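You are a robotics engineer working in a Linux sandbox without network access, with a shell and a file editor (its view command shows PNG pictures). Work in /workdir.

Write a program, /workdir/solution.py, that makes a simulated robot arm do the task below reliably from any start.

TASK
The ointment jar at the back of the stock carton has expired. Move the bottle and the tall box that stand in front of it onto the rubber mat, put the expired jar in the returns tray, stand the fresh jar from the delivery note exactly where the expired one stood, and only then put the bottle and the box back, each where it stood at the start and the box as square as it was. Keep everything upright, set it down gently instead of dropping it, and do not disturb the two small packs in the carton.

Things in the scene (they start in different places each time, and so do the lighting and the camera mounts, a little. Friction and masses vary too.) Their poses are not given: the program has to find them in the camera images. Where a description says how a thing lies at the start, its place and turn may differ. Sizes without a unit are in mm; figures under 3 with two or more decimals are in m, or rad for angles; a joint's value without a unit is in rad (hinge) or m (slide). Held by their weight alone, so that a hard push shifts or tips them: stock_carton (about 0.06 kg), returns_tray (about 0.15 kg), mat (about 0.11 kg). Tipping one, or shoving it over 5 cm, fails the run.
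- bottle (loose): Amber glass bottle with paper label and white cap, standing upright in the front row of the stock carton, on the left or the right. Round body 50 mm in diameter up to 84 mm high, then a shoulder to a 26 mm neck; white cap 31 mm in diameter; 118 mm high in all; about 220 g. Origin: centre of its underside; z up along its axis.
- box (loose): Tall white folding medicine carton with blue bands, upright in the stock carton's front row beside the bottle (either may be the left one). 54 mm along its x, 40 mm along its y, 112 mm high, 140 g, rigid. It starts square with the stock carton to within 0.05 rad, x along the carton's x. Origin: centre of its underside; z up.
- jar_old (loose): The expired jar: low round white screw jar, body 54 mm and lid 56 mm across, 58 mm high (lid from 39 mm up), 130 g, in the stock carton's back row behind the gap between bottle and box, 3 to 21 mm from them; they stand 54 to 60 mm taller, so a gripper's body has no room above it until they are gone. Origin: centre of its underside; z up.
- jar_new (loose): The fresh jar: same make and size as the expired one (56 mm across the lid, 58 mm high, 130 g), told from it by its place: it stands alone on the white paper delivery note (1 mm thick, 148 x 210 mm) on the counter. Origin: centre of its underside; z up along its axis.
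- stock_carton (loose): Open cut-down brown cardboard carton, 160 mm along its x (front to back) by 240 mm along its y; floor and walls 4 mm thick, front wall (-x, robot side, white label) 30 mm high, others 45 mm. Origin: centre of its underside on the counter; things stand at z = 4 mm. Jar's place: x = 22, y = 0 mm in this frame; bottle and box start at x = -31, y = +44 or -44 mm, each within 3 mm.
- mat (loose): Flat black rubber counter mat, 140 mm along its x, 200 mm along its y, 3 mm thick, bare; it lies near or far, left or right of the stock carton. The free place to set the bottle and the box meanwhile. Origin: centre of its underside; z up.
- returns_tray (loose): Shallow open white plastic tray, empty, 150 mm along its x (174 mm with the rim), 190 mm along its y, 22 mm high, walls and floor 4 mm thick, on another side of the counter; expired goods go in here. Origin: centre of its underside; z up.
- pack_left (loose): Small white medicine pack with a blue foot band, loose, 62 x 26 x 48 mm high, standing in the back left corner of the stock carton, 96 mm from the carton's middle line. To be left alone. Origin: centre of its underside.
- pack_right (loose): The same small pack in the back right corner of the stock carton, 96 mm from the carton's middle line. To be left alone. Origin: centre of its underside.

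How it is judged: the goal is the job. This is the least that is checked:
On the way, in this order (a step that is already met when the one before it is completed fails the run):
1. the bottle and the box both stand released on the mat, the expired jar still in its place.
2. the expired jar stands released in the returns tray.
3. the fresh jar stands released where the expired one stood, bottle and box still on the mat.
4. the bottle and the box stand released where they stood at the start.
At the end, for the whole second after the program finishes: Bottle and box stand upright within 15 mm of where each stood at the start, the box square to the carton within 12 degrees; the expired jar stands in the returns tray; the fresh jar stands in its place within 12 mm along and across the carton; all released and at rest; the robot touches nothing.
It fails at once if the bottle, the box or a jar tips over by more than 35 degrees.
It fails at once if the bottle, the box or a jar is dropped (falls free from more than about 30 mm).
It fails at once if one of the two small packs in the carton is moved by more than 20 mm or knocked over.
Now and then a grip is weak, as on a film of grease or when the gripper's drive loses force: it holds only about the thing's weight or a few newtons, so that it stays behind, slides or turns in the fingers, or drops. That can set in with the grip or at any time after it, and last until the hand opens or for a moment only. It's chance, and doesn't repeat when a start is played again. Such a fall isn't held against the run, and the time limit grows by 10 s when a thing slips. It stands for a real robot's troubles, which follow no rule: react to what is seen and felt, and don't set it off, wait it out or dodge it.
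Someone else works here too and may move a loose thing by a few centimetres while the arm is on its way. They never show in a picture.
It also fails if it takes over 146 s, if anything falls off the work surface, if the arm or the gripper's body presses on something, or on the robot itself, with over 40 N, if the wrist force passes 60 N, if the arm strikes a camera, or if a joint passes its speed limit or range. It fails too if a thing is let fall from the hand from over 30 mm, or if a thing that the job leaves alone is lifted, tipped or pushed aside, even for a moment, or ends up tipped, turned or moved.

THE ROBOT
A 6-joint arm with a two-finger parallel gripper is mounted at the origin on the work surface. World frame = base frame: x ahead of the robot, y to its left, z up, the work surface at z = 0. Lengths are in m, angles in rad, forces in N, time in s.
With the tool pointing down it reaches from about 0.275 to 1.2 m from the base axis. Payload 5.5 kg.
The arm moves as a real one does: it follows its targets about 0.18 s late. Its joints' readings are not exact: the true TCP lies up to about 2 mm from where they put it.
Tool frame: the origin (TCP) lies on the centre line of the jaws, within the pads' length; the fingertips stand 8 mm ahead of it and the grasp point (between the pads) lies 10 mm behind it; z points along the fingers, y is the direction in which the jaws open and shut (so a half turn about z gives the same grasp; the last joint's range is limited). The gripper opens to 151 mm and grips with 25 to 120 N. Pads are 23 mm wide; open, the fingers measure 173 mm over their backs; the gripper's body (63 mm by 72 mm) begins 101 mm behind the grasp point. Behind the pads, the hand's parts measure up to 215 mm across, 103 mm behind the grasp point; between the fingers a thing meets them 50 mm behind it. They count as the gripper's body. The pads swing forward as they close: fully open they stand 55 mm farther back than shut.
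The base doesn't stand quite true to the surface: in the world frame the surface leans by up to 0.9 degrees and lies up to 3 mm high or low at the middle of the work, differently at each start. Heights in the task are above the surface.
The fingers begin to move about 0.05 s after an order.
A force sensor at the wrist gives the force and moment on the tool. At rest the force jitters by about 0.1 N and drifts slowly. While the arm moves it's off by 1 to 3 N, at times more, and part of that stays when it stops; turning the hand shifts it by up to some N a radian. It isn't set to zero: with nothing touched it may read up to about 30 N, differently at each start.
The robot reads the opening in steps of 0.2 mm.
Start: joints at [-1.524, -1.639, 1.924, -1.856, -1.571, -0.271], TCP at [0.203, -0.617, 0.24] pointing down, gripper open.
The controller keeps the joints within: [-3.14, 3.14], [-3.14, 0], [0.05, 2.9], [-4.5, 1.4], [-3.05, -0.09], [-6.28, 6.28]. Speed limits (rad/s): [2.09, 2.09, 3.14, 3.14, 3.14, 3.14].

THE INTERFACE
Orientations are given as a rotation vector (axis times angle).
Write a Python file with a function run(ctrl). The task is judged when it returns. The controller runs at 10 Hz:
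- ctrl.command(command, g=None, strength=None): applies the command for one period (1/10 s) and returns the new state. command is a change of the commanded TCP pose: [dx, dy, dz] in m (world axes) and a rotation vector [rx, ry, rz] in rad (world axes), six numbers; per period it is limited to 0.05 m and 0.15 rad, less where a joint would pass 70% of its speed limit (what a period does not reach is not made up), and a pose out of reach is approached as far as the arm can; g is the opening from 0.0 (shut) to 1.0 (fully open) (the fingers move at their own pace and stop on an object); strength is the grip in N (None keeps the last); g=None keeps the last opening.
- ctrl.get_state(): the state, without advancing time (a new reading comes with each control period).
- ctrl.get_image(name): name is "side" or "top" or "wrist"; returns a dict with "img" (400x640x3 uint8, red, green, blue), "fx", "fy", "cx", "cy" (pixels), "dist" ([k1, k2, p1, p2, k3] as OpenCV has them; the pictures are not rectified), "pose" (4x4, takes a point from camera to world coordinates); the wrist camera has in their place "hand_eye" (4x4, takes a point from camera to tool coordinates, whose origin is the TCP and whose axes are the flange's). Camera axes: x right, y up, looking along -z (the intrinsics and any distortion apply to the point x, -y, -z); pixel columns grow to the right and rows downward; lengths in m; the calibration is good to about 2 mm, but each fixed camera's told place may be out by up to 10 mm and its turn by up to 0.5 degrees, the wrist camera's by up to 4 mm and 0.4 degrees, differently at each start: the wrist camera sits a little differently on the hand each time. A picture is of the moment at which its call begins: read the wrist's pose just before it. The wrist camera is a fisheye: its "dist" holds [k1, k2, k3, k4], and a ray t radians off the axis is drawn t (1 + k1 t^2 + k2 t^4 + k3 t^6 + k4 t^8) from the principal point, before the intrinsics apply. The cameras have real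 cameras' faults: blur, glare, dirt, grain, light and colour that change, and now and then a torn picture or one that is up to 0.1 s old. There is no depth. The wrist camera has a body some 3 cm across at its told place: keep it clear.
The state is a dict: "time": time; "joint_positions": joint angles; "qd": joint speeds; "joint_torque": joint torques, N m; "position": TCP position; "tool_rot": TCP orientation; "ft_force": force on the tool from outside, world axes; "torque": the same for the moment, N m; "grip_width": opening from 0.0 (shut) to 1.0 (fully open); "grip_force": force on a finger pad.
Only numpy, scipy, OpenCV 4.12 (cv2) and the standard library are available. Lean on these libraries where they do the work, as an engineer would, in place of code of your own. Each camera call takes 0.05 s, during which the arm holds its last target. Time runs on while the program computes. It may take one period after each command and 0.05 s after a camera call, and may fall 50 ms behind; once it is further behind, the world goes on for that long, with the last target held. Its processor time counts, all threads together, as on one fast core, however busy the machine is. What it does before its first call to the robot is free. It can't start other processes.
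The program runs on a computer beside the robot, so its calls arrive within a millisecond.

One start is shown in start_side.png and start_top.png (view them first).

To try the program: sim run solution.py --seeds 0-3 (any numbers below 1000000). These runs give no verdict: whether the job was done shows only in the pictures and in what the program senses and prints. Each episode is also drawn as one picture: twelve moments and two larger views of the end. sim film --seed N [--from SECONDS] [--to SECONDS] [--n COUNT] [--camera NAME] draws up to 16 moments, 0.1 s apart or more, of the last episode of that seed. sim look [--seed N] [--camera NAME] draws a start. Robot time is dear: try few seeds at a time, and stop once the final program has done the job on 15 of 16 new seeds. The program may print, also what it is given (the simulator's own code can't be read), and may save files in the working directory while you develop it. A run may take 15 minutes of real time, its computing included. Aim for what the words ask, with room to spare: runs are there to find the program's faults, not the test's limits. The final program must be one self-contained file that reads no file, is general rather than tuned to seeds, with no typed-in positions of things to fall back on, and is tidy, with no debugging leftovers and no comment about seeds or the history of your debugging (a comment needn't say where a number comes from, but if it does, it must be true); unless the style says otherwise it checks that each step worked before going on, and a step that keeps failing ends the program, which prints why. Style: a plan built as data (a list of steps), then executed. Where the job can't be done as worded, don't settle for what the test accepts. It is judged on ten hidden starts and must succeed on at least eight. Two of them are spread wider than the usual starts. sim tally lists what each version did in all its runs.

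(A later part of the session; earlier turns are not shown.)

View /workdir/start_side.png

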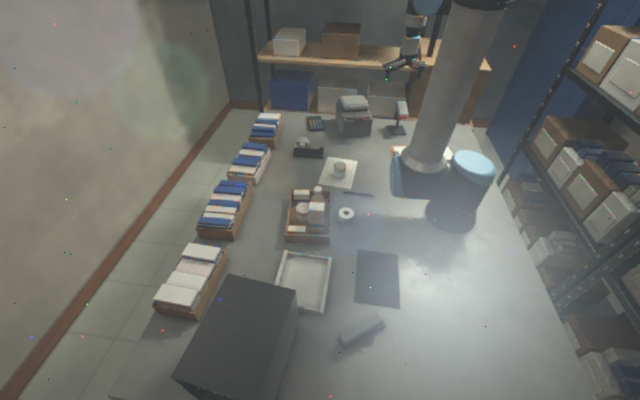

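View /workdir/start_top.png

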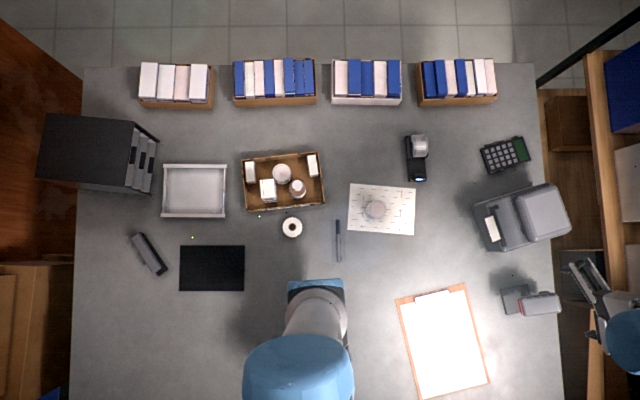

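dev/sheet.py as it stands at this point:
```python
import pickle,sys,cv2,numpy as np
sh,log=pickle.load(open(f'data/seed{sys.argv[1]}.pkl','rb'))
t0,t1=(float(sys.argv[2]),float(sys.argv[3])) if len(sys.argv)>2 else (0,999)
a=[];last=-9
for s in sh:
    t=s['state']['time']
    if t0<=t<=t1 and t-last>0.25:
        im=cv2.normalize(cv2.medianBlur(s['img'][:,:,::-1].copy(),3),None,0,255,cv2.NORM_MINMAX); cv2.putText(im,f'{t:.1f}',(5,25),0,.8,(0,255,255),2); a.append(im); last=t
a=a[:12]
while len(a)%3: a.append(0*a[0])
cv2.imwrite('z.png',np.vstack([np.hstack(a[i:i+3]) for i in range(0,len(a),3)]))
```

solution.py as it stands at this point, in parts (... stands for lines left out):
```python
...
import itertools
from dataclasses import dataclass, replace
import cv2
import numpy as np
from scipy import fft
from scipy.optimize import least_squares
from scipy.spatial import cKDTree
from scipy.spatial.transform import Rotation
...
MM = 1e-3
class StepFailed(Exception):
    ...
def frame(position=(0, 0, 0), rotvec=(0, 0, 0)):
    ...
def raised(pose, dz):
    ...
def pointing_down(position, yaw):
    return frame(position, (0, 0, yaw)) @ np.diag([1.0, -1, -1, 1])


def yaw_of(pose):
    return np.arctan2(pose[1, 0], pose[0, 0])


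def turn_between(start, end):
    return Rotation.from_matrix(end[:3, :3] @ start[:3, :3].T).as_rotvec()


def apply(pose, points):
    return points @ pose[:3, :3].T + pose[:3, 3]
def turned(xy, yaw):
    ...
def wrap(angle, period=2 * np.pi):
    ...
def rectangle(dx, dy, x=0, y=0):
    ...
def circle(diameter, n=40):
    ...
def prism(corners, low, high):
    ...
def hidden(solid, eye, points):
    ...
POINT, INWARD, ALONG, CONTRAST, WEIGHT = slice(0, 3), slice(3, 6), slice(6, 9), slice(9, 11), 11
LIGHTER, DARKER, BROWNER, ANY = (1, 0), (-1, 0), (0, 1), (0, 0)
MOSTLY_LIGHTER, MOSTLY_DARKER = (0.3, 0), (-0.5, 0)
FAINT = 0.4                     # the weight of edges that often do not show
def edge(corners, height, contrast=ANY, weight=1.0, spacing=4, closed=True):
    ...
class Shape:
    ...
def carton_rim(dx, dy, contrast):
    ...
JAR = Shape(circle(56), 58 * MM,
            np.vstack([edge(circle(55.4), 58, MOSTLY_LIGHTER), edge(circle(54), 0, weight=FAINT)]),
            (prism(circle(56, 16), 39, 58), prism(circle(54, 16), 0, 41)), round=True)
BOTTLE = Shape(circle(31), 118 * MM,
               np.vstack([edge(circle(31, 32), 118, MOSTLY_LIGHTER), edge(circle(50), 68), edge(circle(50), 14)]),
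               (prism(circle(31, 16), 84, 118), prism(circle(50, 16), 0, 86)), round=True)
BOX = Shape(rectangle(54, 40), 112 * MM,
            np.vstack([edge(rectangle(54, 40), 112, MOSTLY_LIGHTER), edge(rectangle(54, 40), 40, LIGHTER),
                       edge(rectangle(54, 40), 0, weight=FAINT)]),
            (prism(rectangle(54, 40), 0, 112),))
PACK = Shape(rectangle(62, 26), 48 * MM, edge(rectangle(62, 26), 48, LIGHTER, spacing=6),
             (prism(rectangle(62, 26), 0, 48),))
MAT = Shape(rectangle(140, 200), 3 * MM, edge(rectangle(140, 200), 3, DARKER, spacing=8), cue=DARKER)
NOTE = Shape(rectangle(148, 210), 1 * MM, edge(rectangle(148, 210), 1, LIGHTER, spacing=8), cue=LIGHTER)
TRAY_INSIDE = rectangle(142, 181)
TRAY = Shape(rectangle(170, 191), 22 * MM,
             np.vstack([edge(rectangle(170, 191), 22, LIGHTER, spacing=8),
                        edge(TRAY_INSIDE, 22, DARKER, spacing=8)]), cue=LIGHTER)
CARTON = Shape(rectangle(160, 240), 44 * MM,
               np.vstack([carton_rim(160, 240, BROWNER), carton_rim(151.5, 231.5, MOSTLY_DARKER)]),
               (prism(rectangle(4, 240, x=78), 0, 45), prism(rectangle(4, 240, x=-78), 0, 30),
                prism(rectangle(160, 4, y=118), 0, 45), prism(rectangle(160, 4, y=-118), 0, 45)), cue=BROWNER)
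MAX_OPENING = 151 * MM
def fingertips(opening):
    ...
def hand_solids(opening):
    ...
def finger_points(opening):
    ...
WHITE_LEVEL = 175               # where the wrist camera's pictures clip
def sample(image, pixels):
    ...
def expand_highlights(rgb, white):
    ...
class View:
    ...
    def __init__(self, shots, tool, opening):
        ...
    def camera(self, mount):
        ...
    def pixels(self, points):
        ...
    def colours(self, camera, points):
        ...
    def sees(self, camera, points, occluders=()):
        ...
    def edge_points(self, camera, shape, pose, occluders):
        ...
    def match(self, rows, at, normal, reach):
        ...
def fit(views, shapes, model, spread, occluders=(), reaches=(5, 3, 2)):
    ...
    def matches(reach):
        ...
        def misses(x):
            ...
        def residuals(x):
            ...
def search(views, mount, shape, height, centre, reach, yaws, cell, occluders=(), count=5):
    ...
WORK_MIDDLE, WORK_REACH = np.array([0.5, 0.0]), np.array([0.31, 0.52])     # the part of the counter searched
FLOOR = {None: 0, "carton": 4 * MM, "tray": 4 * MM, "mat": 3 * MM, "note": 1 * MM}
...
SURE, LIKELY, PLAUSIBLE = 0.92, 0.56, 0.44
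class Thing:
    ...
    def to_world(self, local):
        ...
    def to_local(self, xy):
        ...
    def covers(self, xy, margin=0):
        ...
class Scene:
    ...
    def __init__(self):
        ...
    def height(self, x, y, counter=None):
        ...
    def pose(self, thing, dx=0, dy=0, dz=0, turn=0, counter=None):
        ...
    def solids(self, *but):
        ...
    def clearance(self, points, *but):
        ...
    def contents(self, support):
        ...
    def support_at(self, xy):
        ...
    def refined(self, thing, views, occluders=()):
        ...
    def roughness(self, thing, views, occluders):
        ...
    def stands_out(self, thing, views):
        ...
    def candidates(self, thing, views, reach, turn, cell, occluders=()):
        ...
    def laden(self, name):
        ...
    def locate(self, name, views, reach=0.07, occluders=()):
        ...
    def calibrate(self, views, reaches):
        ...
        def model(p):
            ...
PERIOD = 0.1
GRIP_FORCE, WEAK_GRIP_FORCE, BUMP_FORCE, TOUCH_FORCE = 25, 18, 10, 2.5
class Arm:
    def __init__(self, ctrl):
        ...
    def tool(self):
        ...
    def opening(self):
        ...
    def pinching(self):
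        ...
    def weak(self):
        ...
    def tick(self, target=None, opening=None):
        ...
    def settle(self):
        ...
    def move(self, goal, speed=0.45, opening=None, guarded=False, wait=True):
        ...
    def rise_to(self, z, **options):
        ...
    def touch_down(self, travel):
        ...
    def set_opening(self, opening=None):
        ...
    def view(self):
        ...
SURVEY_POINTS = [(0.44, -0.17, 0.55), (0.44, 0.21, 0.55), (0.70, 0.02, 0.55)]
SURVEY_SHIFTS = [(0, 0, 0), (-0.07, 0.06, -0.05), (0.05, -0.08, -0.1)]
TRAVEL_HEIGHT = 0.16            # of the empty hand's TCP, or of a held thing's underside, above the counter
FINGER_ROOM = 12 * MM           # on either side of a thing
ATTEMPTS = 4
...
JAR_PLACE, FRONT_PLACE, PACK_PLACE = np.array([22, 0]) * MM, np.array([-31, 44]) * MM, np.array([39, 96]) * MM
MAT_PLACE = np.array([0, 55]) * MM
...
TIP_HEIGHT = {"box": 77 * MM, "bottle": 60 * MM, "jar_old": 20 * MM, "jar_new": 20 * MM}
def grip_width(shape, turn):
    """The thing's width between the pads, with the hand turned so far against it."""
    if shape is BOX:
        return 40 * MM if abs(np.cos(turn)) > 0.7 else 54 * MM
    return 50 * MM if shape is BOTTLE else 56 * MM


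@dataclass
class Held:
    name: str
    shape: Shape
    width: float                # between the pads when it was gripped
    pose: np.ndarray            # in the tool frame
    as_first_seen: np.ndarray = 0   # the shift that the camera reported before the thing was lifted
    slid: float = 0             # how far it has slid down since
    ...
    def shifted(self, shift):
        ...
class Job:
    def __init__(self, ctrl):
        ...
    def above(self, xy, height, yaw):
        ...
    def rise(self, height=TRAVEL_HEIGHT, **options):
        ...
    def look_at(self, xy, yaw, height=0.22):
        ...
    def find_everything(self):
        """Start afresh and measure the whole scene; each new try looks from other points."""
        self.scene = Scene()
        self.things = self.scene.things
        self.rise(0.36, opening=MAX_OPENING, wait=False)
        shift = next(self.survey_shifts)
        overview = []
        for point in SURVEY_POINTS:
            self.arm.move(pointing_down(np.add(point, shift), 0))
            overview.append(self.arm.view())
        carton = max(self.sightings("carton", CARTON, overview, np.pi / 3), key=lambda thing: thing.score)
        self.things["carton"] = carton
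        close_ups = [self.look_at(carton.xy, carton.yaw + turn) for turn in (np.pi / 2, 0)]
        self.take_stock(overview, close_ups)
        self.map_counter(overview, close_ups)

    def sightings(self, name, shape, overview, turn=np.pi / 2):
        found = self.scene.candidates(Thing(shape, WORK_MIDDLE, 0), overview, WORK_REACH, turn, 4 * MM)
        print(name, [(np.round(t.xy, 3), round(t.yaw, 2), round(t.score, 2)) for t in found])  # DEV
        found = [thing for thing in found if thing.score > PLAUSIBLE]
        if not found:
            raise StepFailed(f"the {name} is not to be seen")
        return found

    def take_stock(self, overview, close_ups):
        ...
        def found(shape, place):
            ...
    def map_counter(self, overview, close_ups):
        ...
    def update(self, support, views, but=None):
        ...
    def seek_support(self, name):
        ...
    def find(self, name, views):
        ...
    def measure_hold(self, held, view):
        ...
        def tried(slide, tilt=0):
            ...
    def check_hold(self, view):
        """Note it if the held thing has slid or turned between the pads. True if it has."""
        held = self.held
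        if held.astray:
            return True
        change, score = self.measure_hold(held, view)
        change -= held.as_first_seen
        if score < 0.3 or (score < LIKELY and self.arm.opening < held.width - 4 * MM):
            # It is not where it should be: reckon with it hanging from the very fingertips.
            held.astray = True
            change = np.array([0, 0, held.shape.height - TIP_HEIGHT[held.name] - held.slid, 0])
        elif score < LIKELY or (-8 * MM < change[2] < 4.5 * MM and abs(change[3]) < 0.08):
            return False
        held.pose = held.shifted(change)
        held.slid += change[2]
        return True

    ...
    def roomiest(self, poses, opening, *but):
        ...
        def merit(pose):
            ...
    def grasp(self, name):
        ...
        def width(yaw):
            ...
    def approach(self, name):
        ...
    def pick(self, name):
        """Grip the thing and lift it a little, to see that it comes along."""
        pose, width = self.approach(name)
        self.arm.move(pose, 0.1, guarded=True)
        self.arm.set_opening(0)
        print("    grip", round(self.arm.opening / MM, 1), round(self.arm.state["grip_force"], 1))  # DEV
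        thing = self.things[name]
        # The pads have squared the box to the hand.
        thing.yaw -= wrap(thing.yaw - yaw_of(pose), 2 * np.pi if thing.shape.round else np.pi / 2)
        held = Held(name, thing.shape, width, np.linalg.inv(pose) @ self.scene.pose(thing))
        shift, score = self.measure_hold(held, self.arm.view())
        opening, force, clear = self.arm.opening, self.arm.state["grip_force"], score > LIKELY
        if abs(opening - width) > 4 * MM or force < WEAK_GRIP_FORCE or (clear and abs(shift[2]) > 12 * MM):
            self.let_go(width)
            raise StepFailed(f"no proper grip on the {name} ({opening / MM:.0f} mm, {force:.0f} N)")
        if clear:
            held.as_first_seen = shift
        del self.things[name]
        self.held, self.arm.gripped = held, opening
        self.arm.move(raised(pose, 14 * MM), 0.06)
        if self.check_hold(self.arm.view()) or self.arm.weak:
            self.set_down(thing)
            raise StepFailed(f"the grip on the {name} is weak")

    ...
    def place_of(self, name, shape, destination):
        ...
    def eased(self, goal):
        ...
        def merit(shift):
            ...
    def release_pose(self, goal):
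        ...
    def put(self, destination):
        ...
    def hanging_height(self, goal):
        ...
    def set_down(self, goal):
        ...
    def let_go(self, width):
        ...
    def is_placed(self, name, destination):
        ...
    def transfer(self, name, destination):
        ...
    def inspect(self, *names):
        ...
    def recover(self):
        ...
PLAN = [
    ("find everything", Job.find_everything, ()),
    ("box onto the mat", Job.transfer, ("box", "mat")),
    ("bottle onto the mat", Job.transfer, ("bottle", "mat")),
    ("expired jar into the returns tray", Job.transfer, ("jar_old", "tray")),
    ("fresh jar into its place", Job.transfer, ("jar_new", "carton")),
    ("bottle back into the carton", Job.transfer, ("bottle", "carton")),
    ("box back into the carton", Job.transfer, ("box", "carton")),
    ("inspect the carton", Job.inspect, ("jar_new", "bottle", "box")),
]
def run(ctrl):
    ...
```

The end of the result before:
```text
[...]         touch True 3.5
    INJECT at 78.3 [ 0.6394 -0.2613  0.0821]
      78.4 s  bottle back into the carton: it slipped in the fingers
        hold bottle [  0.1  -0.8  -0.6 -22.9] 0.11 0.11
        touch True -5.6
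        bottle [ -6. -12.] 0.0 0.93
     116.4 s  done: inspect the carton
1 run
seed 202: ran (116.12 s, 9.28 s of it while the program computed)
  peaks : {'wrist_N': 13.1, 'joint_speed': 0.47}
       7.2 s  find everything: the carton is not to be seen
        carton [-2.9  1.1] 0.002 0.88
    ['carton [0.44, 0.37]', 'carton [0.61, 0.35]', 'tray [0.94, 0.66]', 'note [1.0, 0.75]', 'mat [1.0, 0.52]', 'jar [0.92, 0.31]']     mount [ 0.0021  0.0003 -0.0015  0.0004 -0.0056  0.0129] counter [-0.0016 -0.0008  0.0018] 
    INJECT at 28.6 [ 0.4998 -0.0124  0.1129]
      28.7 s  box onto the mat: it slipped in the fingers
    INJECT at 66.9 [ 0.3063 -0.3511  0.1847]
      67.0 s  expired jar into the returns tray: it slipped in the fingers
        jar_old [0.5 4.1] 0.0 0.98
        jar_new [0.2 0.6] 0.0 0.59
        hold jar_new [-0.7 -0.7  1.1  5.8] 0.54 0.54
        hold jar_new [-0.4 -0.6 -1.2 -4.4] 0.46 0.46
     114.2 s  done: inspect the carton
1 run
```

```bash
cd /workdir; python3 dev/sheet.py 202 0 20; head -8 data/log202.txt | sed 's/array//g'
```

View /workdir/z.png

```text
seed 202: ran (116.12 s, 9.28 s of it while the program computed)
  peaks (forces smoothed over 0.04 s; joint_speed as a share of its limit): {'wrist_N': 13.1, 'joint_speed': 0.47}
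  printed:
    carton [(([0.526, 0.035]), 0.08, 0.44), (([0.532, 0.005]), 0.09, 0.37), (([0.52 , 0.145]), 0.09, 0.22), (([ 0.535, -0.071]), 0.09, 0.18)]
       7.2 s  find everything: the carton is not to be seen
    carton [(([0.53 , 0.034]), 0.09, 0.61), (([0.532, 0.005]), 0.09, 0.35), (([0.527, 0.067]), 0.09, 0.33), (([ 0.539, -0.07 ]), 0.08, 0.22)]
        carton [-2.9  1.1] 0.002 0.88
        box [0. 0.] 0.003 0.97
```

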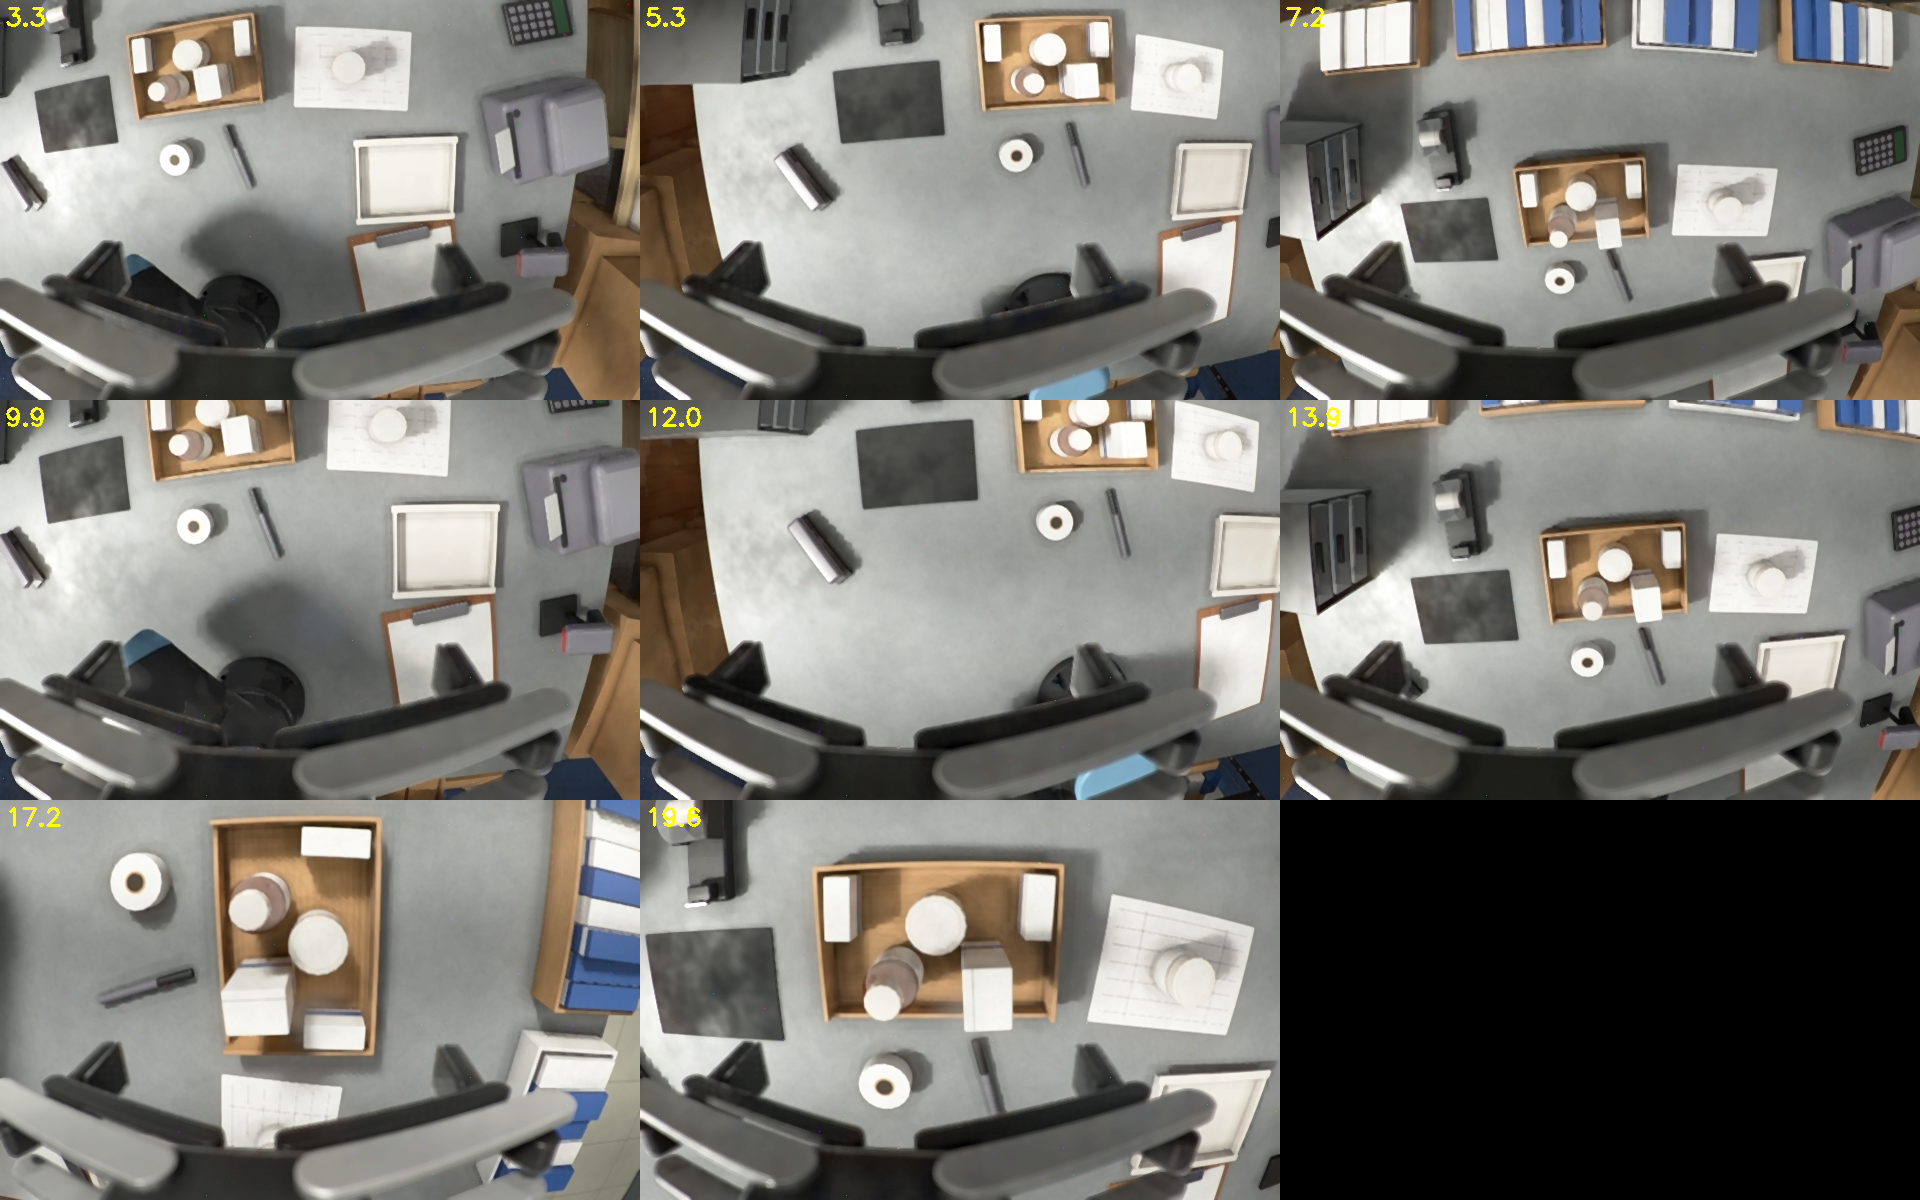

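```bash
cd /workdir; python3 - <<'E'
s=open('solution.py').read()
def R(a,b,n=1):
    global s
    assert s.count(a)>=1,a
    s=s.replace(a,b)
R("""        carton = max(self.sightings("carton", CARTON, overview, np.pi / 3), key=lambda thing: thing.score)
""","""        # Until the camera is calibrated its pictures disagree a little, so each is asked on its own.
        carton = max(self.sightings("carton", CARTON, overview, np.pi / 3, least=0.2),
                     key=lambda thing: sum(self.scene.refined(thing, [view]).score for view in overview))
""")
R("overview, turn=np.pi / 2):","overview, turn=np.pi / 2, least=PLAUSIBLE):")
R("if thing.score > PLAUSIBLE]","if thing.score > least]")
R("""    as_first_seen: np.ndarray = 0   # the shift that the camera reported before the thing was lifted
""","""    first_shift: np.ndarray = 0     # what the camera made of it before it was lifted
    first_score: float = 0
""")
R("held.as_first_seen = shift","held.first_shift = shift")
R("        if clear:\n            held.first_shift = shift\n","        held.first_shift, held.first_score = shift if clear else 0, score\n")
R("change -= held.as_first_seen","change -= held.first_shift")
R("if score < 0.3 or (","if score < min(0.3, held.first_score / 2) or (")
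open('solution.py','w').write(s)
E
sed -n '/^# -* the arm/,$p' solution.py
```

```text
# ---------------------------------------------------------------- the arm

PERIOD = 0.1
GRIP_FORCE, WEAK_GRIP_FORCE, BUMP_FORCE, TOUCH_FORCE = 25, 18, 10, 2.5


class Arm:
    def __init__(self, ctrl):
        self.ctrl = ctrl
        self.state = ctrl.get_state()
        self.target = self.tool
        self.gripped = None             # the opening at which something is held

    @property
    def tool(self):
        return frame(self.state["position"], self.state["tool_rot"])

    @property
    def opening(self):
        return self.state["grip_width"] * MAX_OPENING

    @property
    def pinching(self):
        """Whether there is something between the pads."""
        return self.opening > 15 * MM and self.state["grip_force"] > 0.1

    @property
    def weak(self):
        """Whether the pads press on the held thing far less than they should."""
        return bool(self.gripped) and self.state["grip_force"] < WEAK_GRIP_FORCE

    def tick(self, target=None, opening=None):
        """Spend one period heading for the target, and notice if the held thing is lost."""
        target = self.target if target is None else target
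        change = np.r_[target[:3, 3] - self.target[:3, 3], turn_between(self.target, target)]
        self.state = self.ctrl.command(change, None if opening is None else opening / MAX_OPENING, GRIP_FORCE)
        self.target = target
        if self.gripped and (self.opening < self.gripped - 4 * MM or not self.pinching):
            self.gripped = None
            raise StepFailed("it slipped in the fingers")

    def settle(self):
        for _ in range(12):
            if abs(self.state["qd"]).max() < 0.008:
                return
            self.tick()

    def move(self, goal, speed=0.45, opening=None, guarded=False, wait=True):
        """Go smoothly to the goal, swinging round the base; if guarded, back off from a bump."""
        start = self.target
        ends = np.array([[np.hypot(*p[:2]), np.arctan2(p[1], p[0]), p[2]] for p in (start[:3, 3], goal[:3, 3])])
        swing, turn = ends[1, 1] - ends[0, 1], turn_between(start, goal)
        distance = np.hypot(np.linalg.norm((ends[1] - ends[0])[::2]), swing * ends[:, 0].max())
        duration = max(1.5 * distance / speed, np.sqrt(4 * distance), 1.3 * abs(swing),
                       1.1 * np.linalg.norm(turn), 0.8 * np.linalg.norm(turn - (0, 0, swing)))
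        if self.weak:
            duration *= 1.4
        free = self.state["ft_force"]
        for t in np.linspace(0, 1, int(duration / PERIOD) + 2)[1:]:
            share = t * t * (3 - 2 * t)
            radius, angle, z = ends[0] + share * (ends[1] - ends[0])
            pose = frame(rotvec=share * turn) @ start
            pose[:3, 3] = radius * np.cos(angle), radius * np.sin(angle), z
            self.tick(pose, opening)
            if guarded and np.linalg.norm(self.state["ft_force"] - free) > BUMP_FORCE:
                self.tick(raised(self.tool, 10 * MM))
                raise StepFailed("the hand met something on the way down")
        if wait:
            self.settle()

    def rise_to(self, z, **options):
        if self.target[2, 3] < z - MM:
            self.move(raised(self.target, z - self.target[2, 3]), **options)

    def touch_down(self, travel):
        """Creep down until the wrist feels the support. True if it did within the travel."""
        free = self.state["ft_force"][2]
        step = 0.4 * MM if travel < 25 * MM else 0.8 * MM
        for _ in range(int(travel / step)):
            self.tick(raised(self.target, -step))
            if self.state["ft_force"][2] - free > TOUCH_FORCE:
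                self.tick(raised(self.target, self.tool[2, 3] - self.target[2, 3] + step))
                return True
        return False

    def set_opening(self, opening=None):
        """Move the fingers and wait until they stop."""
        self.gripped = None
        self.tick(opening=opening)
        for _ in range(15):
            before = self.opening
            self.tick()
            if abs(self.opening - before) < 0.5 * MM:
                break

    def view(self):
        self.state = self.ctrl.get_state()
        return View([self.ctrl.get_image("wrist") for _ in range(3)], self.tool, self.opening)


# ---------------------------------------------------------------- the job

SURVEY_POINTS = [(0.44, -0.17, 0.55), (0.44, 0.21, 0.55), (0.70, 0.02, 0.55)]
SURVEY_SHIFTS = [(0, 0, 0), (-0.07, 0.06, -0.05), (0.05, -0.08, -0.1)]
TRAVEL_HEIGHT = 0.16            # of the empty hand's TCP, or of a held thing's underside, above the counter
FINGER_ROOM = 12 * MM           # on either side of a thing
ATTEMPTS = 4

# Places in the frames of carton and mat; the left one where there are two.
JAR_PLACE, FRONT_PLACE, PACK_PLACE = np.array([22, 0]) * MM, np.array([-31, 44]) * MM, np.array([39, 96]) * MM
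MAT_PLACE = np.array([0, 55]) * MM

# Height of the fingertips above each thing's underside when it is gripped.
TIP_HEIGHT = {"box": 77 * MM, "bottle": 60 * MM, "jar_old": 20 * MM, "jar_new": 20 * MM}


def grip_width(shape, turn):
    """The thing's width between the pads, with the hand turned so far against it."""
    if shape is BOX:
        return 40 * MM if abs(np.cos(turn)) > 0.7 else 54 * MM
    return 50 * MM if shape is BOTTLE else 56 * MM


@dataclass
class Held:
    name: str
    shape: Shape
    width: float                # between the pads when it was gripped
    pose: np.ndarray            # in the tool frame
    first_shift: np.ndarray = 0     # what the camera made of it before it was lifted
    first_score: float = 0
    slid: float = 0             # how far it has slid down since
    astray: bool = False        # whether it has shifted so that its pose is only a cautious guess

    def shifted(self, shift):
        x, y, slide, tilt = shift
        return frame((x, y, slide), (0, tilt, 0)) @ self.pose


class Job:
    def __init__(self, ctrl):
        self.arm, self.scene = Arm(ctrl), Scene()
        self.things = self.scene.things
        self.survey_shifts = itertools.cycle(SURVEY_SHIFTS)
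        self.home = {}                  # each thing's place and turn in the carton's frame
        self.held = None

    # -- looking

    def above(self, xy, height, yaw):
        return pointing_down((*xy, self.scene.height(*xy) + height), yaw)

    def rise(self, height=TRAVEL_HEIGHT, **options):
        """Go straight up until the hand, or what it holds, is that high above the counter."""
        hanging = self.held.pose[2, 3] if self.held else 0
        self.arm.rise_to(self.scene.height(*self.arm.target[:2, 3]) + height + hanging, **options)

    def look_at(self, xy, yaw, height=0.22):
        """A picture with the place well clear of the fingers."""
        self.arm.move(self.above(xy + turned((0.01 - 0.1 * height, 0), yaw), height, yaw),
                      opening=None if self.held else MAX_OPENING)
        return self.arm.view()

    def find_everything(self):
        """Start afresh and measure the whole scene; each new try looks from other points."""
        self.scene = Scene()
        self.things = self.scene.things
        self.rise(0.36, opening=MAX_OPENING, wait=False)
        shift = next(self.survey_shifts)
        overview = []
        for point in SURVEY_POINTS:
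            self.arm.move(pointing_down(np.add(point, shift), 0))
            overview.append(self.arm.view())
        # Until the camera is calibrated its pictures disagree a little, so each is asked on its own.
        carton = max(self.sightings("carton", CARTON, overview, np.pi / 3, least=0.2),
                     key=lambda thing: sum(self.scene.refined(thing, [view]).score for view in overview))
        self.things["carton"] = carton
        close_ups = [self.look_at(carton.xy, carton.yaw + turn) for turn in (np.pi / 2, 0)]
        self.take_stock(overview, close_ups)
        self.map_counter(overview, close_ups)

    def sightings(self, name, shape, overview, turn=np.pi / 2, least=PLAUSIBLE):
        found = self.scene.candidates(Thing(shape, WORK_MIDDLE, 0), overview, WORK_REACH, turn, 4 * MM)
        print(name, [(np.round(t.xy, 3), round(t.yaw, 2), round(t.score, 2)) for t in found])  # DEV
        found = [thing for thing in found if thing.score > least]
        if not found:
            raise StepFailed(f"the {name} is not to be seen")
        return found

    def take_stock(self, overview, close_ups):
        """Measure what stands in the carton; seeing it from two sides also calibrates the camera."""
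        square_on, first_seen = close_ups[-1:], self.things["carton"].xy
        if not self.scene.locate("carton", square_on) or np.linalg.norm(self.things["carton"].xy - first_seen) > 0.015:
            raise StepFailed("the carton is not where it was first seen")
        carton = self.things["carton"]

        def found(shape, place):
            return self.scene.refined(Thing(shape, carton.to_world(place), carton.yaw, "carton"), square_on)

        rows = {side: (found(BOTTLE, FRONT_PLACE * (1, side)), found(BOX, FRONT_PLACE * (1, -side)))
                for side in (1, -1)}
        side = max(rows, key=lambda s: rows[s][0].score + rows[s][1].score)
        self.things.update(bottle=rows[side][0], box=rows[side][1], jar_old=found(JAR, JAR_PLACE),
                           pack_left=found(PACK, PACK_PLACE), pack_right=found(PACK, PACK_PLACE * (1, -1)))
        places = {"box": FRONT_PLACE * (1, -side), "bottle": FRONT_PLACE * (1, side), "jar_old": JAR_PLACE}
        for name in places:
            self.scene.locate(name, square_on, reach=0.04)
        self.scene.calibrate(overview + close_ups, reaches=(10, 6, 3))
        for name, stated in places.items():
            thing = self.things[name]
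            if min(self.scene.refined(thing, [view]).score for view in close_ups) < PLAUSIBLE:
                raise StepFailed(f"the {name} is not to be seen in the carton")
            place, turn = carton.to_local(thing.xy), wrap(thing.yaw - carton.yaw, np.pi)
            # A thing well off its stated place has been moved since the start.
            self.home[name] = (place, turn) if abs(place - stated).max() < 7 * MM else (stated, 0)
        self.home["jar_new"] = self.home["jar_old"]
        print("home", self.home)  # DEV

    def map_counter(self, overview, close_ups):
        """Find tray, note, mat and fresh jar, and from them the lie of the counter."""
        shapes = {"tray": TRAY, "note": NOTE, "mat": MAT}
        options = [self.sightings(name, shape, overview) for name, shape in shapes.items()]
        layouts = [layout for layout in itertools.product(*options)
                   if all(np.linalg.norm(a.xy - b.xy) > 0.11
                          for a, b in itertools.combinations((*layout, self.things["carton"]), 2))]
        if not layouts:
            raise StepFailed("tray, note and mat cannot be told apart")
        self.things.update(zip(shapes, max(layouts, key=lambda layout: sum(thing.score for thing in layout))))
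        jars = self.scene.candidates(Thing(JAR, self.things["note"].xy, 0, "note"), overview, 0.08, 0, 1.5 * MM)
        self.things["jar_new"] = max(jars, key=lambda jar: jar.score)
        print("jars", [(np.round(t.xy - self.things["note"].xy, 3), round(t.score, 2)) for t in jars])  # DEV
        if self.things["jar_new"].score < PLAUSIBLE:
            raise StepFailed("there is no jar to be seen on the note")
        self.scene.calibrate(overview + close_ups, reaches=(4, 2))
        self.scene.height_doubt = 1 * MM

    def update(self, support, views, but=None):
        """Look again at a support and the goods on it. True if the support was seen."""
        held = [(views[0].tool @ self.held.pose, self.held.shape.solids)] if self.held else []
        seen = self.scene.locate(support, views, occluders=held)
        for name in self.scene.contents(support):
            if name in TIP_HEIGHT and name != but:
                self.scene.locate(name, views, occluders=held)
        return seen

    def seek_support(self, name):
        """Draw back, so that the held thing hides none of the support, and look for it again."""
        support = self.things[name]
        view = self.look_at(support.xy - turned((0.04, 0), yaw_of(self.arm.target)), yaw_of(self.arm.target), 0.34)
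        if not self.update(name, [view]):
            raise StepFailed(f"the {name} is not to be seen")

    def find(self, name, views):
        """Update a thing that should stand below the hand. False if the hand had to draw back to seek it."""
        seen = self.scene.locate(name, views)
        if not seen:
            self.rise(0.2, wait=False)
            xy, yaw = self.things[name].xy, yaw_of(self.arm.target)
            views = [self.look_at(xy + turned((0, side * 0.07), yaw), yaw, 0.3) for side in (1, -1)]
            if not self.scene.locate(name, views, reach=0.15):
                raise StepFailed(f"the {name} is not to be seen standing")
        self.things[name].support = self.scene.support_at(self.things[name].xy)
        return seen

    def measure_hold(self, held, view):
        """How the thing has shifted between the pads (x, y, slide, tilt), and the score of that reading."""
        def tried(slide, tilt=0):
            start = np.array([0, 0, slide, tilt])
            change, scores = fit([view], [held.shape],
                                 lambda p: (self.scene.mount, [view.tool @ held.shifted(start + p)]),
                                 [1 * MM, 1 * MM, 3 * MM, 0.03])
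            return start + change, scores[0]

        change, score = tried(0)
        first = score  # DEV
        if score < 0.65:
            slides = np.arange(0, 60 if held.shape is BOTTLE else 36, 7) * MM
            tilts = (0, 0.15, -0.15) if score < PLAUSIBLE else (0,)
            other = max(itertools.starmap(tried, itertools.product(slides, tilts)), key=lambda result: result[1])
            if other[1] > max(score + 0.15, LIKELY):
                change, score = other
        print("    hold", held.name, np.round(change / MM, 1), round(first, 2), round(score, 2))  # DEV
        return change, score

    def check_hold(self, view):
        """Note it if the held thing has slid or turned between the pads. True if it has."""
        held = self.held
        if held.astray:
            return True
        change, score = self.measure_hold(held, view)
        change -= held.first_shift
        if score < min(0.3, held.first_score / 2) or (score < LIKELY and self.arm.opening < held.width - 4 * MM):
            # It is not where it should be: reckon with it hanging from the very fingertips.
            held.astray = True
            change = np.array([0, 0, held.shape.height - TIP_HEIGHT[held.name] - held.slid, 0])
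        elif score < LIKELY or (-8 * MM < change[2] < 4.5 * MM and abs(change[3]) < 0.08):
            return False
        held.pose = held.shifted(change)
        held.slid += change[2]
        return True

    # -- picking

    def roomiest(self, poses, opening, *but):
        """Of the hand poses, one that leaves the open fingers room and is as square to the carton as may be."""
        def merit(pose):
            room = self.scene.clearance(apply(pose, finger_points(opening(pose))), *but)
            return min(room, 6 * MM) - 1 * MM * abs(wrap(yaw_of(pose) - self.things["carton"].yaw))

        return max(poses, key=merit)

    def grasp(self, name):
        """The hand's pose for gripping the thing, and the thing's width between the pads."""
        thing, square = self.things[name], self.things["carton"].yaw
        if thing.shape.round:
            yaws = square + np.radians(np.arange(-90, 91, 15))
        else:
            yaws = square + wrap(thing.yaw - square + np.array([0, np.pi / 2]), np.pi)

        def width(yaw):
            return grip_width(thing.shape, yaw - thing.yaw)

        base = self.scene.pose(thing)
        poses = [pointing_down(base[:3, 3] + base[:3, 2] * (TIP_HEIGHT[name] + fingertips(width(yaw))), yaw)
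                 for yaw in yaws]
        pose = self.roomiest(poses, lambda pose: width(yaw_of(pose)) + 2 * FINGER_ROOM, name)
        return pose, width(yaw_of(pose))

    def approach(self, name):
        """Come down over the thing, looking from high and from close, since it may have been moved."""
        close = False
        pose, width = self.grasp(name)
        for _ in range(8):
            height = self.things[name].shape.height + 0.025 if close else TRAVEL_HEIGHT
            self.arm.move(self.above(pose[:2, 3], height, yaw_of(pose)), 0.25 if close else 0.45,
                          width + 2 * FINGER_ROOM)
            views = [self.arm.view()]
            if not close and self.things[name].support in ("carton", "mat"):
                self.update(self.things[name].support, views, but=name)
            stayed = self.find(name, views)
            aim, (pose, width) = pose, self.grasp(name)
            off = np.linalg.norm(pose[:2, 3] - aim[:2, 3])
            in_line = off < (4 if close else 12) * MM and abs(wrap(yaw_of(pose) - yaw_of(aim))) < 0.15
            if not stayed:
                self.arm.move(self.above(pose[:2, 3], TRAVEL_HEIGHT, yaw_of(pose)), opening=width + 2 * FINGER_ROOM)
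            if in_line and close:
                return pose, width
            close = in_line
            if not in_line:
                self.rise(wait=False)
        raise StepFailed(f"the {name} does not stay where it was seen")

    def pick(self, name):
        """Grip the thing and lift it a little, to see that it comes along."""
        pose, width = self.approach(name)
        self.arm.move(pose, 0.1, guarded=True)
        self.arm.set_opening(0)
        print("    grip", round(self.arm.opening / MM, 1), round(self.arm.state["grip_force"], 1))  # DEV
        thing = self.things[name]
        # The pads have squared the box to the hand.
        thing.yaw -= wrap(thing.yaw - yaw_of(pose), 2 * np.pi if thing.shape.round else np.pi / 2)
        held = Held(name, thing.shape, width, np.linalg.inv(pose) @ self.scene.pose(thing))
        shift, score = self.measure_hold(held, self.arm.view())
        opening, force, clear = self.arm.opening, self.arm.state["grip_force"], score > LIKELY
        if abs(opening - width) > 4 * MM or force < WEAK_GRIP_FORCE or (clear and abs(shift[2]) > 12 * MM):
            self.let_go(width)
            raise StepFailed(f"no proper grip on the {name} ({opening / MM:.0f} mm, {force:.0f} N)")
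        held.first_shift, held.first_score = shift if clear else 0, score
        del self.things[name]
        self.held, self.arm.gripped = held, opening
        self.arm.move(raised(pose, 14 * MM), 0.06)
        if self.check_hold(self.arm.view()) or self.arm.weak:
            self.set_down(thing)
            raise StepFailed(f"the grip on the {name} is weak")

    # -- placing

    def place_of(self, name, shape, destination):
        """The thing as it should stand at the destination."""
        base = self.things[destination]
        place, turn = self.home[name]
        if destination in ("tray", "note"):
            place = np.zeros(2)
        elif destination == "mat":
            place, turn = MAT_PLACE * np.sign(place[1]), 0
            for other in self.scene.contents("mat"):
                taken = base.to_local(self.things[other].xy)
                if np.linalg.norm(place - taken) < 0.1:
                    place = max(rectangle(60, 120), key=lambda corner: np.linalg.norm(corner - taken))
        return Thing(shape, base.to_world(place), base.yaw + turn, destination)

    def eased(self, goal):
        """The goal, moved by up to 2 mm if the thing would otherwise brush a neighbour on its way down."""
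        outline = goal.shape.outline if goal.shape is not BOTTLE else circle(50)
        waist = np.vstack([edge(outline, 45, spacing=2)[:, POINT], np.c_[outline, np.full(len(outline), 45 * MM)]])

        def merit(shift):
            gap = self.scene.clearance(apply(self.scene.pose(goal, *shift), waist))
            return min(gap, 5 * MM) - 0.3 * np.linalg.norm(shift)

        return replace(goal, xy=goal.xy + max([np.zeros(2), *circle(2, 8), *circle(4, 8)], key=merit))

    def release_pose(self, goal):
        """The hand's pose that stands the held thing upright at the goal."""
        turns = np.radians(np.arange(-180, 180, 15 if goal.shape.round else 180))
        yaw = self.things["carton"].yaw if goal.shape.round else goal.yaw
        poses = [self.scene.pose(replace(goal, yaw=yaw + turn)) @ np.linalg.inv(self.held.pose) for turn in turns]
        return self.roomiest(poses, lambda pose: self.arm.opening + 2 * FINGER_ROOM)

    def put(self, destination):
        """Carry the held thing over, looking from high and from close, and stand it at the destination."""
        name, shape = self.held.name, self.held.shape
        # In the carton the close look is taken above the jar's top, before the way gets narrow.
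        close_height = 70 * MM if destination == "carton" and shape is not JAR else 25 * MM
        close = False
        goal = self.place_of(name, shape, destination)
        for _ in range(8):
            if close:
                self.arm.move(raised(self.release_pose(goal), close_height), 0.2, guarded=True)
            else:
                self.rise(speed=0.3, wait=False)
                self.arm.move(raised(self.release_pose(goal), TRAVEL_HEIGHT), 0.4)
            view = self.arm.view()
            self.check_hold(view)
            if self.held.astray and destination == "carton":
                raise StepFailed(f"the {name} has shifted in the fingers")
            if not self.update(destination, [view]) and not close:
                self.seek_support(destination)
                goal = self.place_of(name, shape, destination)
                self.arm.move(raised(self.release_pose(goal), TRAVEL_HEIGHT), 0.4)
            aim, goal = goal, self.eased(self.place_of(name, shape, destination))
            in_line = np.linalg.norm(goal.xy - aim.xy) < (5 if destination == "carton" else 10) * MM
            if in_line and close:
                self.arm.move(raised(self.release_pose(goal), close_height), wait=False)
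                return self.set_down(goal)
            close = in_line
        raise StepFailed(f"the {destination} does not stay where it was seen")

    def hanging_height(self, goal):
        """How far the held thing's underside is above the goal."""
        return (self.arm.target @ self.held.pose)[2, 3] - self.scene.pose(goal)[2, 3]

    def set_down(self, goal):
        """Lower the held thing until it is felt to stand, and let go."""
        height = min(self.hanging_height(goal), 4 * MM)
        self.arm.move(raised(self.release_pose(goal), height), 0.08, guarded=True)
        # A weak grip lets the thing slide back up unfelt, so the support may not be noticed at all.
        touched = self.arm.touch_down(height + (4 * MM if self.arm.weak else 9 * MM) + max(self.held.slid, 0))
        print("    touch", touched, round(self.hanging_height(goal) / MM, 1))  # DEV
        if touched and not self.held.slid and goal.support != "carton" and not self.scene.contents(goal.support):
            self.scene.floor[goal.support] += np.clip(self.hanging_height(goal), -3 * MM, 3 * MM)
        held, self.held = self.held, None
        self.things[held.name] = replace(goal)
        self.let_go(held.width)

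    def let_go(self, width):
        self.arm.set_opening(max(width, self.arm.opening) + 2 * FINGER_ROOM)
        self.rise(speed=0.25)

    def is_placed(self, name, destination):
        thing = self.things[name]
        if destination != "carton":
            return self.things[destination].covers(thing.xy, (28 if destination == "mat" else 40) * MM)
        goal = self.place_of(name, thing.shape, destination)
        square = thing.shape.round or abs(wrap(thing.yaw - goal.yaw, np.pi)) < 0.1
        return square and np.linalg.norm(thing.xy - goal.xy) < 6 * MM

    # -- the steps

    def transfer(self, name, destination):
        """Move a thing, unless an earlier attempt has left it standing there, and see that it arrived."""
        if self.held and self.held.astray and destination == "carton":
            # The carton has no room for a thing held askew: stand it on a free place and grip it anew.
            self.put("note" if self.held.shape is JAR else "mat")
        if not self.held:
            if self.is_placed(name, destination):
                self.find(name, [self.arm.view()])
                if self.is_placed(name, destination):
                    return
            self.pick(name)
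        self.put(destination)
        self.find(name, [self.arm.view()])
        if not self.is_placed(name, destination):
            raise StepFailed(f"the {name} does not stand in its place")

    def inspect(self, *names):
        carton = self.things["carton"]
        views = [self.look_at(carton.xy, carton.yaw)]
        self.scene.locate("carton", views)
        for name in names:
            if not (self.scene.locate(name, views) and self.is_placed(name, "carton")):
                raise StepFailed(f"the {name} does not stand in its place")

    def recover(self):
        """After a failed attempt: see what the hand still holds, and draw clear."""
        arm, held = self.arm, self.held
        if held:
            last = arm.tool @ held.pose
            arm.set_opening()
            arm.settle()
            if arm.pinching:
                arm.gripped = arm.opening
                self.check_hold(arm.view())
            else:
                xy = last[:2, 3]
                self.things[held.name] = Thing(held.shape, xy, yaw_of(last), self.scene.support_at(xy))
                self.held = None
        self.rise(speed=0.25)
        if not self.held:
            arm.set_opening(MAX_OPENING)


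PLAN = [
    ("find everything", Job.find_everything, ()),
    ("box onto the mat", Job.transfer, ("box", "mat")),
    ("bottle onto the mat", Job.transfer, ("bottle", "mat")),
    ("expired jar into the returns tray", Job.transfer, ("jar_old", "tray")),
    ("fresh jar into its place", Job.transfer, ("jar_new", "carton")),
    ("bottle back into the carton", Job.transfer, ("bottle", "carton")),
    ("box back into the carton", Job.transfer, ("box", "carton")),
    ("inspect the carton", Job.inspect, ("jar_new", "bottle", "box")),
]


def run(ctrl):
    job = Job(ctrl)
    for title, action, arguments in PLAN:
        for attempt in range(ATTEMPTS):
            try:
                if attempt:
                    job.recover()
                action(job, *arguments)
                break
            except StepFailed as trouble:
                print(f"{job.arm.state['time']:6.1f} s  {title}: {trouble}")
        else:
            print(f"Stopping: '{title}' failed {ATTEMPTS} times.")
            return
        print(f"{job.arm.state['time']:6.1f} s  done: {title}")
```

```bash
cd /workdir; python3 - <<'E'
s=open('solution.py').read()
def R(a,b,n=1):
    global s
    assert s.count(a)>=1,a
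    s=s.replace(a,b)
def between(a,b,new):
    global s
    i=s.index(a); j=s.index(b,i); s=s[:i]+new+s[j:]
R("""        if wait:
            self.settle()
""","""        if wait:
            self.settle()
            if np.linalg.norm(self.tool[:3, 3] - goal[:3, 3]) > 2 * MM:
                # The controller does not make up what it could not follow.
                self.target = self.tool
                self.tick(goal)
                self.settle()
""")
R("""        self.arm.move(self.above(xy + turned((0.01 - 0.1 * height, 0), yaw), height, yaw),
                      opening=None if self.held else MAX_OPENING)
""","""        xy = xy + turned((0.01 - 0.1 * height, 0), yaw)
        xy *= max(1, LEAST_RADIUS / np.linalg.norm(xy))
        self.arm.move(self.above(xy, height, yaw), opening=None if self.held else MAX_OPENING)
""")
R("ATTEMPTS = 4","LEAST_RADIUS = 0.3              # of a viewpoint from the base axis\nATTEMPTS = 4")
R("""            return min(room, 6 * MM) - 1 * MM * abs(wrap(yaw_of(pose) - self.things["carton"].yaw))
""","""            askew, turn = (abs(wrap(yaw_of(pose) - yaw)) for yaw in (self.things["carton"].yaw, yaw_of(self.arm.target)))
            return min(room / MM, 6) - askew - 0.5 * turn
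""")
R("np.array([39, 96])","np.array([45, 96])")
R("""        for name in places:
            self.scene.locate(name, square_on, reach=0.04)
""","""        for name in self.scene.contents("carton"):
            self.scene.locate(name, square_on, reach=0.04 if name in places else 0.02)
""")
R("""            off = np.linalg.norm(pose[:2, 3] - aim[:2, 3])
            in_line = off < (4 if close else 12) * MM and abs(wrap(yaw_of(pose) - yaw_of(aim))) < 0.15
""","""            in_line = aligned(pose, aim, (4 if close else 12) * MM)
""")
R("def turn_between(",'''def aligned(pose, other, tolerance):
    """Whether two hand poses lie one above the other and are turned alike."""
    return np.linalg.norm(pose[:2, 3] - other[:2, 3]) < tolerance and abs(wrap(yaw_of(pose) - yaw_of(other))) < 0.15


def turn_between(''')
between("""        close = False
        goal = self.place_of""","    def let_go",'''        close = False
        pose = self.release_pose(self.place_of(name, shape, destination))
        for _ in range(8):
            if close:
                self.arm.move(raised(pose, close_height), 0.2, guarded=True)
            else:
                self.rise(speed=0.3, wait=False)
                self.arm.move(raised(pose, TRAVEL_HEIGHT), 0.4)
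            view = self.arm.view()
            self.check_hold(view)
            if self.held.astray and destination == "carton":
                raise StepFailed(f"the {name} has shifted in the fingers")
            if not self.update(destination, [view]):
                self.seek_support(destination)
            goal = self.eased(self.place_of(name, shape, destination))
            pose = self.release_pose(goal)
            in_line = aligned(pose, self.arm.target, (4 if destination == "carton" else 10) * MM)
            if in_line and close:
                self.arm.move(raised(pose, close_height), wait=False)
                self.set_down(goal, pose)
                return
            close = in_line
        raise StepFailed(f"the {destination} does not stay where it was seen")

    def set_down(self, goal, pose):
        """Lower the held thing until it is felt to stand, and let go; pose is the hand's for that."""
        height = min(self.arm.target[2, 3] - pose[2, 3], 4 * MM)
        self.arm.move(raised(pose, height), 0.08, guarded=True)
        # A weak grip lets the thing slide back up unfelt, so the support may not be noticed at all.
        touched = self.arm.touch_down(height + (4 * MM if self.arm.weak else 9 * MM) + max(self.held.slid, 0))
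        print("    touch", touched, round((self.arm.tool[2, 3] - pose[2, 3]) / MM, 1))  # DEV
        if touched and not self.held.slid and goal.support != "carton" and not self.scene.contents(goal.support):
            self.scene.floor[goal.support] += np.clip(self.arm.tool[2, 3] - pose[2, 3], -3 * MM, 3 * MM)
        held, self.held = self.held, None
        self.things[held.name] = goal
        self.let_go(held.width)

''')
R("self.set_down(thing)","self.set_down(thing, raised(pose, held.slid))")
R("""        support = self.things[name]
        view = self.look_at(support.xy - turned((0.04, 0), yaw_of(self.arm.target)), yaw_of(self.arm.target), 0.34)
""","""        self.rise(speed=0.3, wait=False)
        yaw = yaw_of(self.arm.target)
        view = self.look_at(self.things[name].xy - turned((0.04, 0), yaw), yaw, 0.34)
""")
between("    def is_placed(","    # -- the steps",'''    def misfit(self, name):
        """How far a thing is from its place in the carton, and by what angle it is turned."""
        thing = self.things[name]
        goal = self.place_of(name, thing.shape, "carton")
        return np.linalg.norm(thing.xy - goal.xy), 0 if thing.shape.round else abs(wrap(thing.yaw - goal.yaw, np.pi))

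    def is_placed(self, name, destination):
        if destination != "carton":
            return self.things[destination].covers(self.things[name].xy, (28 if destination == "mat" else 40) * MM)
        distance, angle = self.misfit(name)
        return distance < 6 * MM and angle < 0.1

''')
R("""    def inspect(self, *names):
""","""    def inspect(self, *names):
        \"\"\"A last look, with the hand clear, at where the things stand in the carton.\"\"\"
""")
R("""                raise StepFailed(f"the {name} does not stand in its place")

    def recover""","""                raise StepFailed(f"the {name} does not stand in its place")
        print("Off their places:", ", ".join(f"{name} {self.misfit(name)[0] / MM:.1f} mm" for name in names))

    def recover""")
open('dev/src.py','w').write(s)
open('solution.py','w').write(s)
E
cd dev; export OMP_NUM_THREADS=1 OPENBLAS_NUM_THREADS=1; python3 regress.py 0 24 37 100 101 102 103 104 105 106 107; grep -h "Off their" ../data/replay*.txt; grep -h "pack_. *" ../data/replay10[0-3].txt | grep -v mount; cd ..; grep -v "# DEV$" dev/src.py > solution.py; awk 'length>120' solution.py; python3 -m pyflakes solution.py; wc -l solution.py
```

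```text
0 cpu 11.3 skips 0 ['pack_right [-10.    2.1] 0.007 0.97']
24 cpu 10.4 skips 0 ['pack_left [-10.5  -0.1] 0.0 0.99', 'pack_right [-9.8  1.5] 0.002 0.92', 'hold box [ 1.1  0.3 -4.8 -8.5] 0.87 0.87', 'mat [-32.1 -15.6] 0.0 1.0', 'hold box [ 1.1  0.2 -4.4 -7.7] 0.89 0.89']
37 cpu 12.0 skips 0 ['pack_left [-9.3 -1.6] -0.004 0.99']
100 cpu 11.1 skips 0 ['pack_left [-10.5   1.2] -0.001 1.0', 'pack_right [-10.5   2.2] -0.004 0.99']
101 cpu 10.7 skips 0 ['pack_left [-10.3  -1. ] -0.005 0.98', 'pack_right [-11.2   0.4] -0.001 1.0']
102 cpu 12.1 skips 4 ['pack_left [-11.6   1.3] -0.001 0.98', 'pack_right [-11.7   0.9] -0.001 0.99', 'mat [-25.1   9.1] -0.002 0.98']
103 cpu 11.7 skips 0 ['pack_left [-8.6 -1.8] -0.002 0.99', 'pack_right [-11.6  -1.4] 0.002 0.99', 'mat [ -0.7 -16.6] 0.0 1.0']
104 cpu 10.3 skips 0 ['pack_left [-12.1   1.1] -0.002 0.97', 'pack_right [-11.5   2.2] 0.002 1.0']
105 cpu 11.2 skips 0 ['carton [-3.7 -0.2] 0.005 0.85', 'pack_left [-10.9  -1.3] 0.002 0.99', 'pack_right [-5.1  0.7] -0.002 0.99', 'mat [22.1 19.1] 0.0 0.98']
106 cpu 10.8 skips 0 ['pack_left [-9.  -1.1] -0.0 1.0', 'pack_right [-10.1   1. ] -0.003 0.98']
107 cpu 10.0 skips 0 ['pack_left [-11.5  -1.3] -0.003 0.99', 'pack_right [-11.6  -0.9] -0.001 1.0']
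carton 121 score [0.82 0.84 0.94] shift [0.2828 2.0248]
bottle 121 score [0.75 0.79 0.86] shift [0.3    1.0817]
box 121 score [0.85 0.88 0.97] shift [0.3    1.1402]
jar_old 66 score [0.77   0.8575 0.99  ] shift [0.2236 1.0898]
pack_left 11 score [0.97  0.975 0.99 ] shift [10.5005 11.9113]
pack_right 11 score [0.83  0.875 0.99 ] shift [10.728  11.7216]
mat 71 score [0.92 0.96 0.99] shift [0.2  9.09]
tray 22 score [0.69  0.775 0.935] shift [0.6581 2.107 ]
jar_new 88 score [0.59  0.687 0.99 ] shift [0.3606 1.7049]
hold box mean [ 0.04  0.24 -1.03  2.02  0.81] sd [0.37 0.35 0.96 5.18 0.08] z range -4.8 0.8 minscore 0.65
hold bot mean [-0.06  0.05  0.31 -4.35  0.79] sd [0.32 0.27 0.93 5.65 0.05] z range -2.3 1.8 minscore 0.6
hold jar mean [-0.31 -0.19  0.74 -5.7   0.78] sd [0.35 0.32 0.97 9.13 0.09] z range -2.0 2.5 minscore 0.45
Off their places: jar_new 0.6 mm, bottle 0.5 mm, box 0.2 mm
Off their places: jar_new 2.2 mm, bottle 3.1 mm, box 2.2 mm
Off their places: jar_new 1.0 mm, bottle 1.2 mm, box 0.9 mm
Off their places: jar_new 1.1 mm, bottle 1.5 mm, box 1.1 mm
Off their places: jar_new 1.6 mm, bottle 0.6 mm, box 0.3 mm
Off their places: jar_new 0.4 mm, bottle 0.6 mm, box 1.3 mm
Off their places: jar_new 1.9 mm, bottle 0.9 mm, box 3.1 mm
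Off their places: jar_new 0.5 mm, bottle 0.5 mm, box 1.0 mm
Off their places: jar_new 2.0 mm, bottle 0.5 mm, box 0.4 mm
Off their places: jar_new 2.0 mm, bottle 2.1 mm, box 1.0 mm
Off their places: jar_new 0.5 mm, bottle 0.7 mm, box 1.2 mm
    pack_left [-10.5   1.2] -0.001 1.0
    pack_right [-10.5   2.2] -0.004 0.99
    pack_left [-10.3  -1. ] -0.005 0.98
    pack_right [-11.2   0.4] -0.001 1.0
    pack_left [-11.6   1.3] -0.001 0.98
    pack_right [-11.7   0.9] -0.001 0.99
    pack_left [-8.6 -1.8] -0.002 0.99
    pack_right [-11.6  -1.4] 0.002 0.99
            askew, turn = (abs(wrap(yaw_of(pose) - yaw)) for yaw in (self.things["carton"].yaw, yaw_of(self.arm.target)))
1077 solution.py
```

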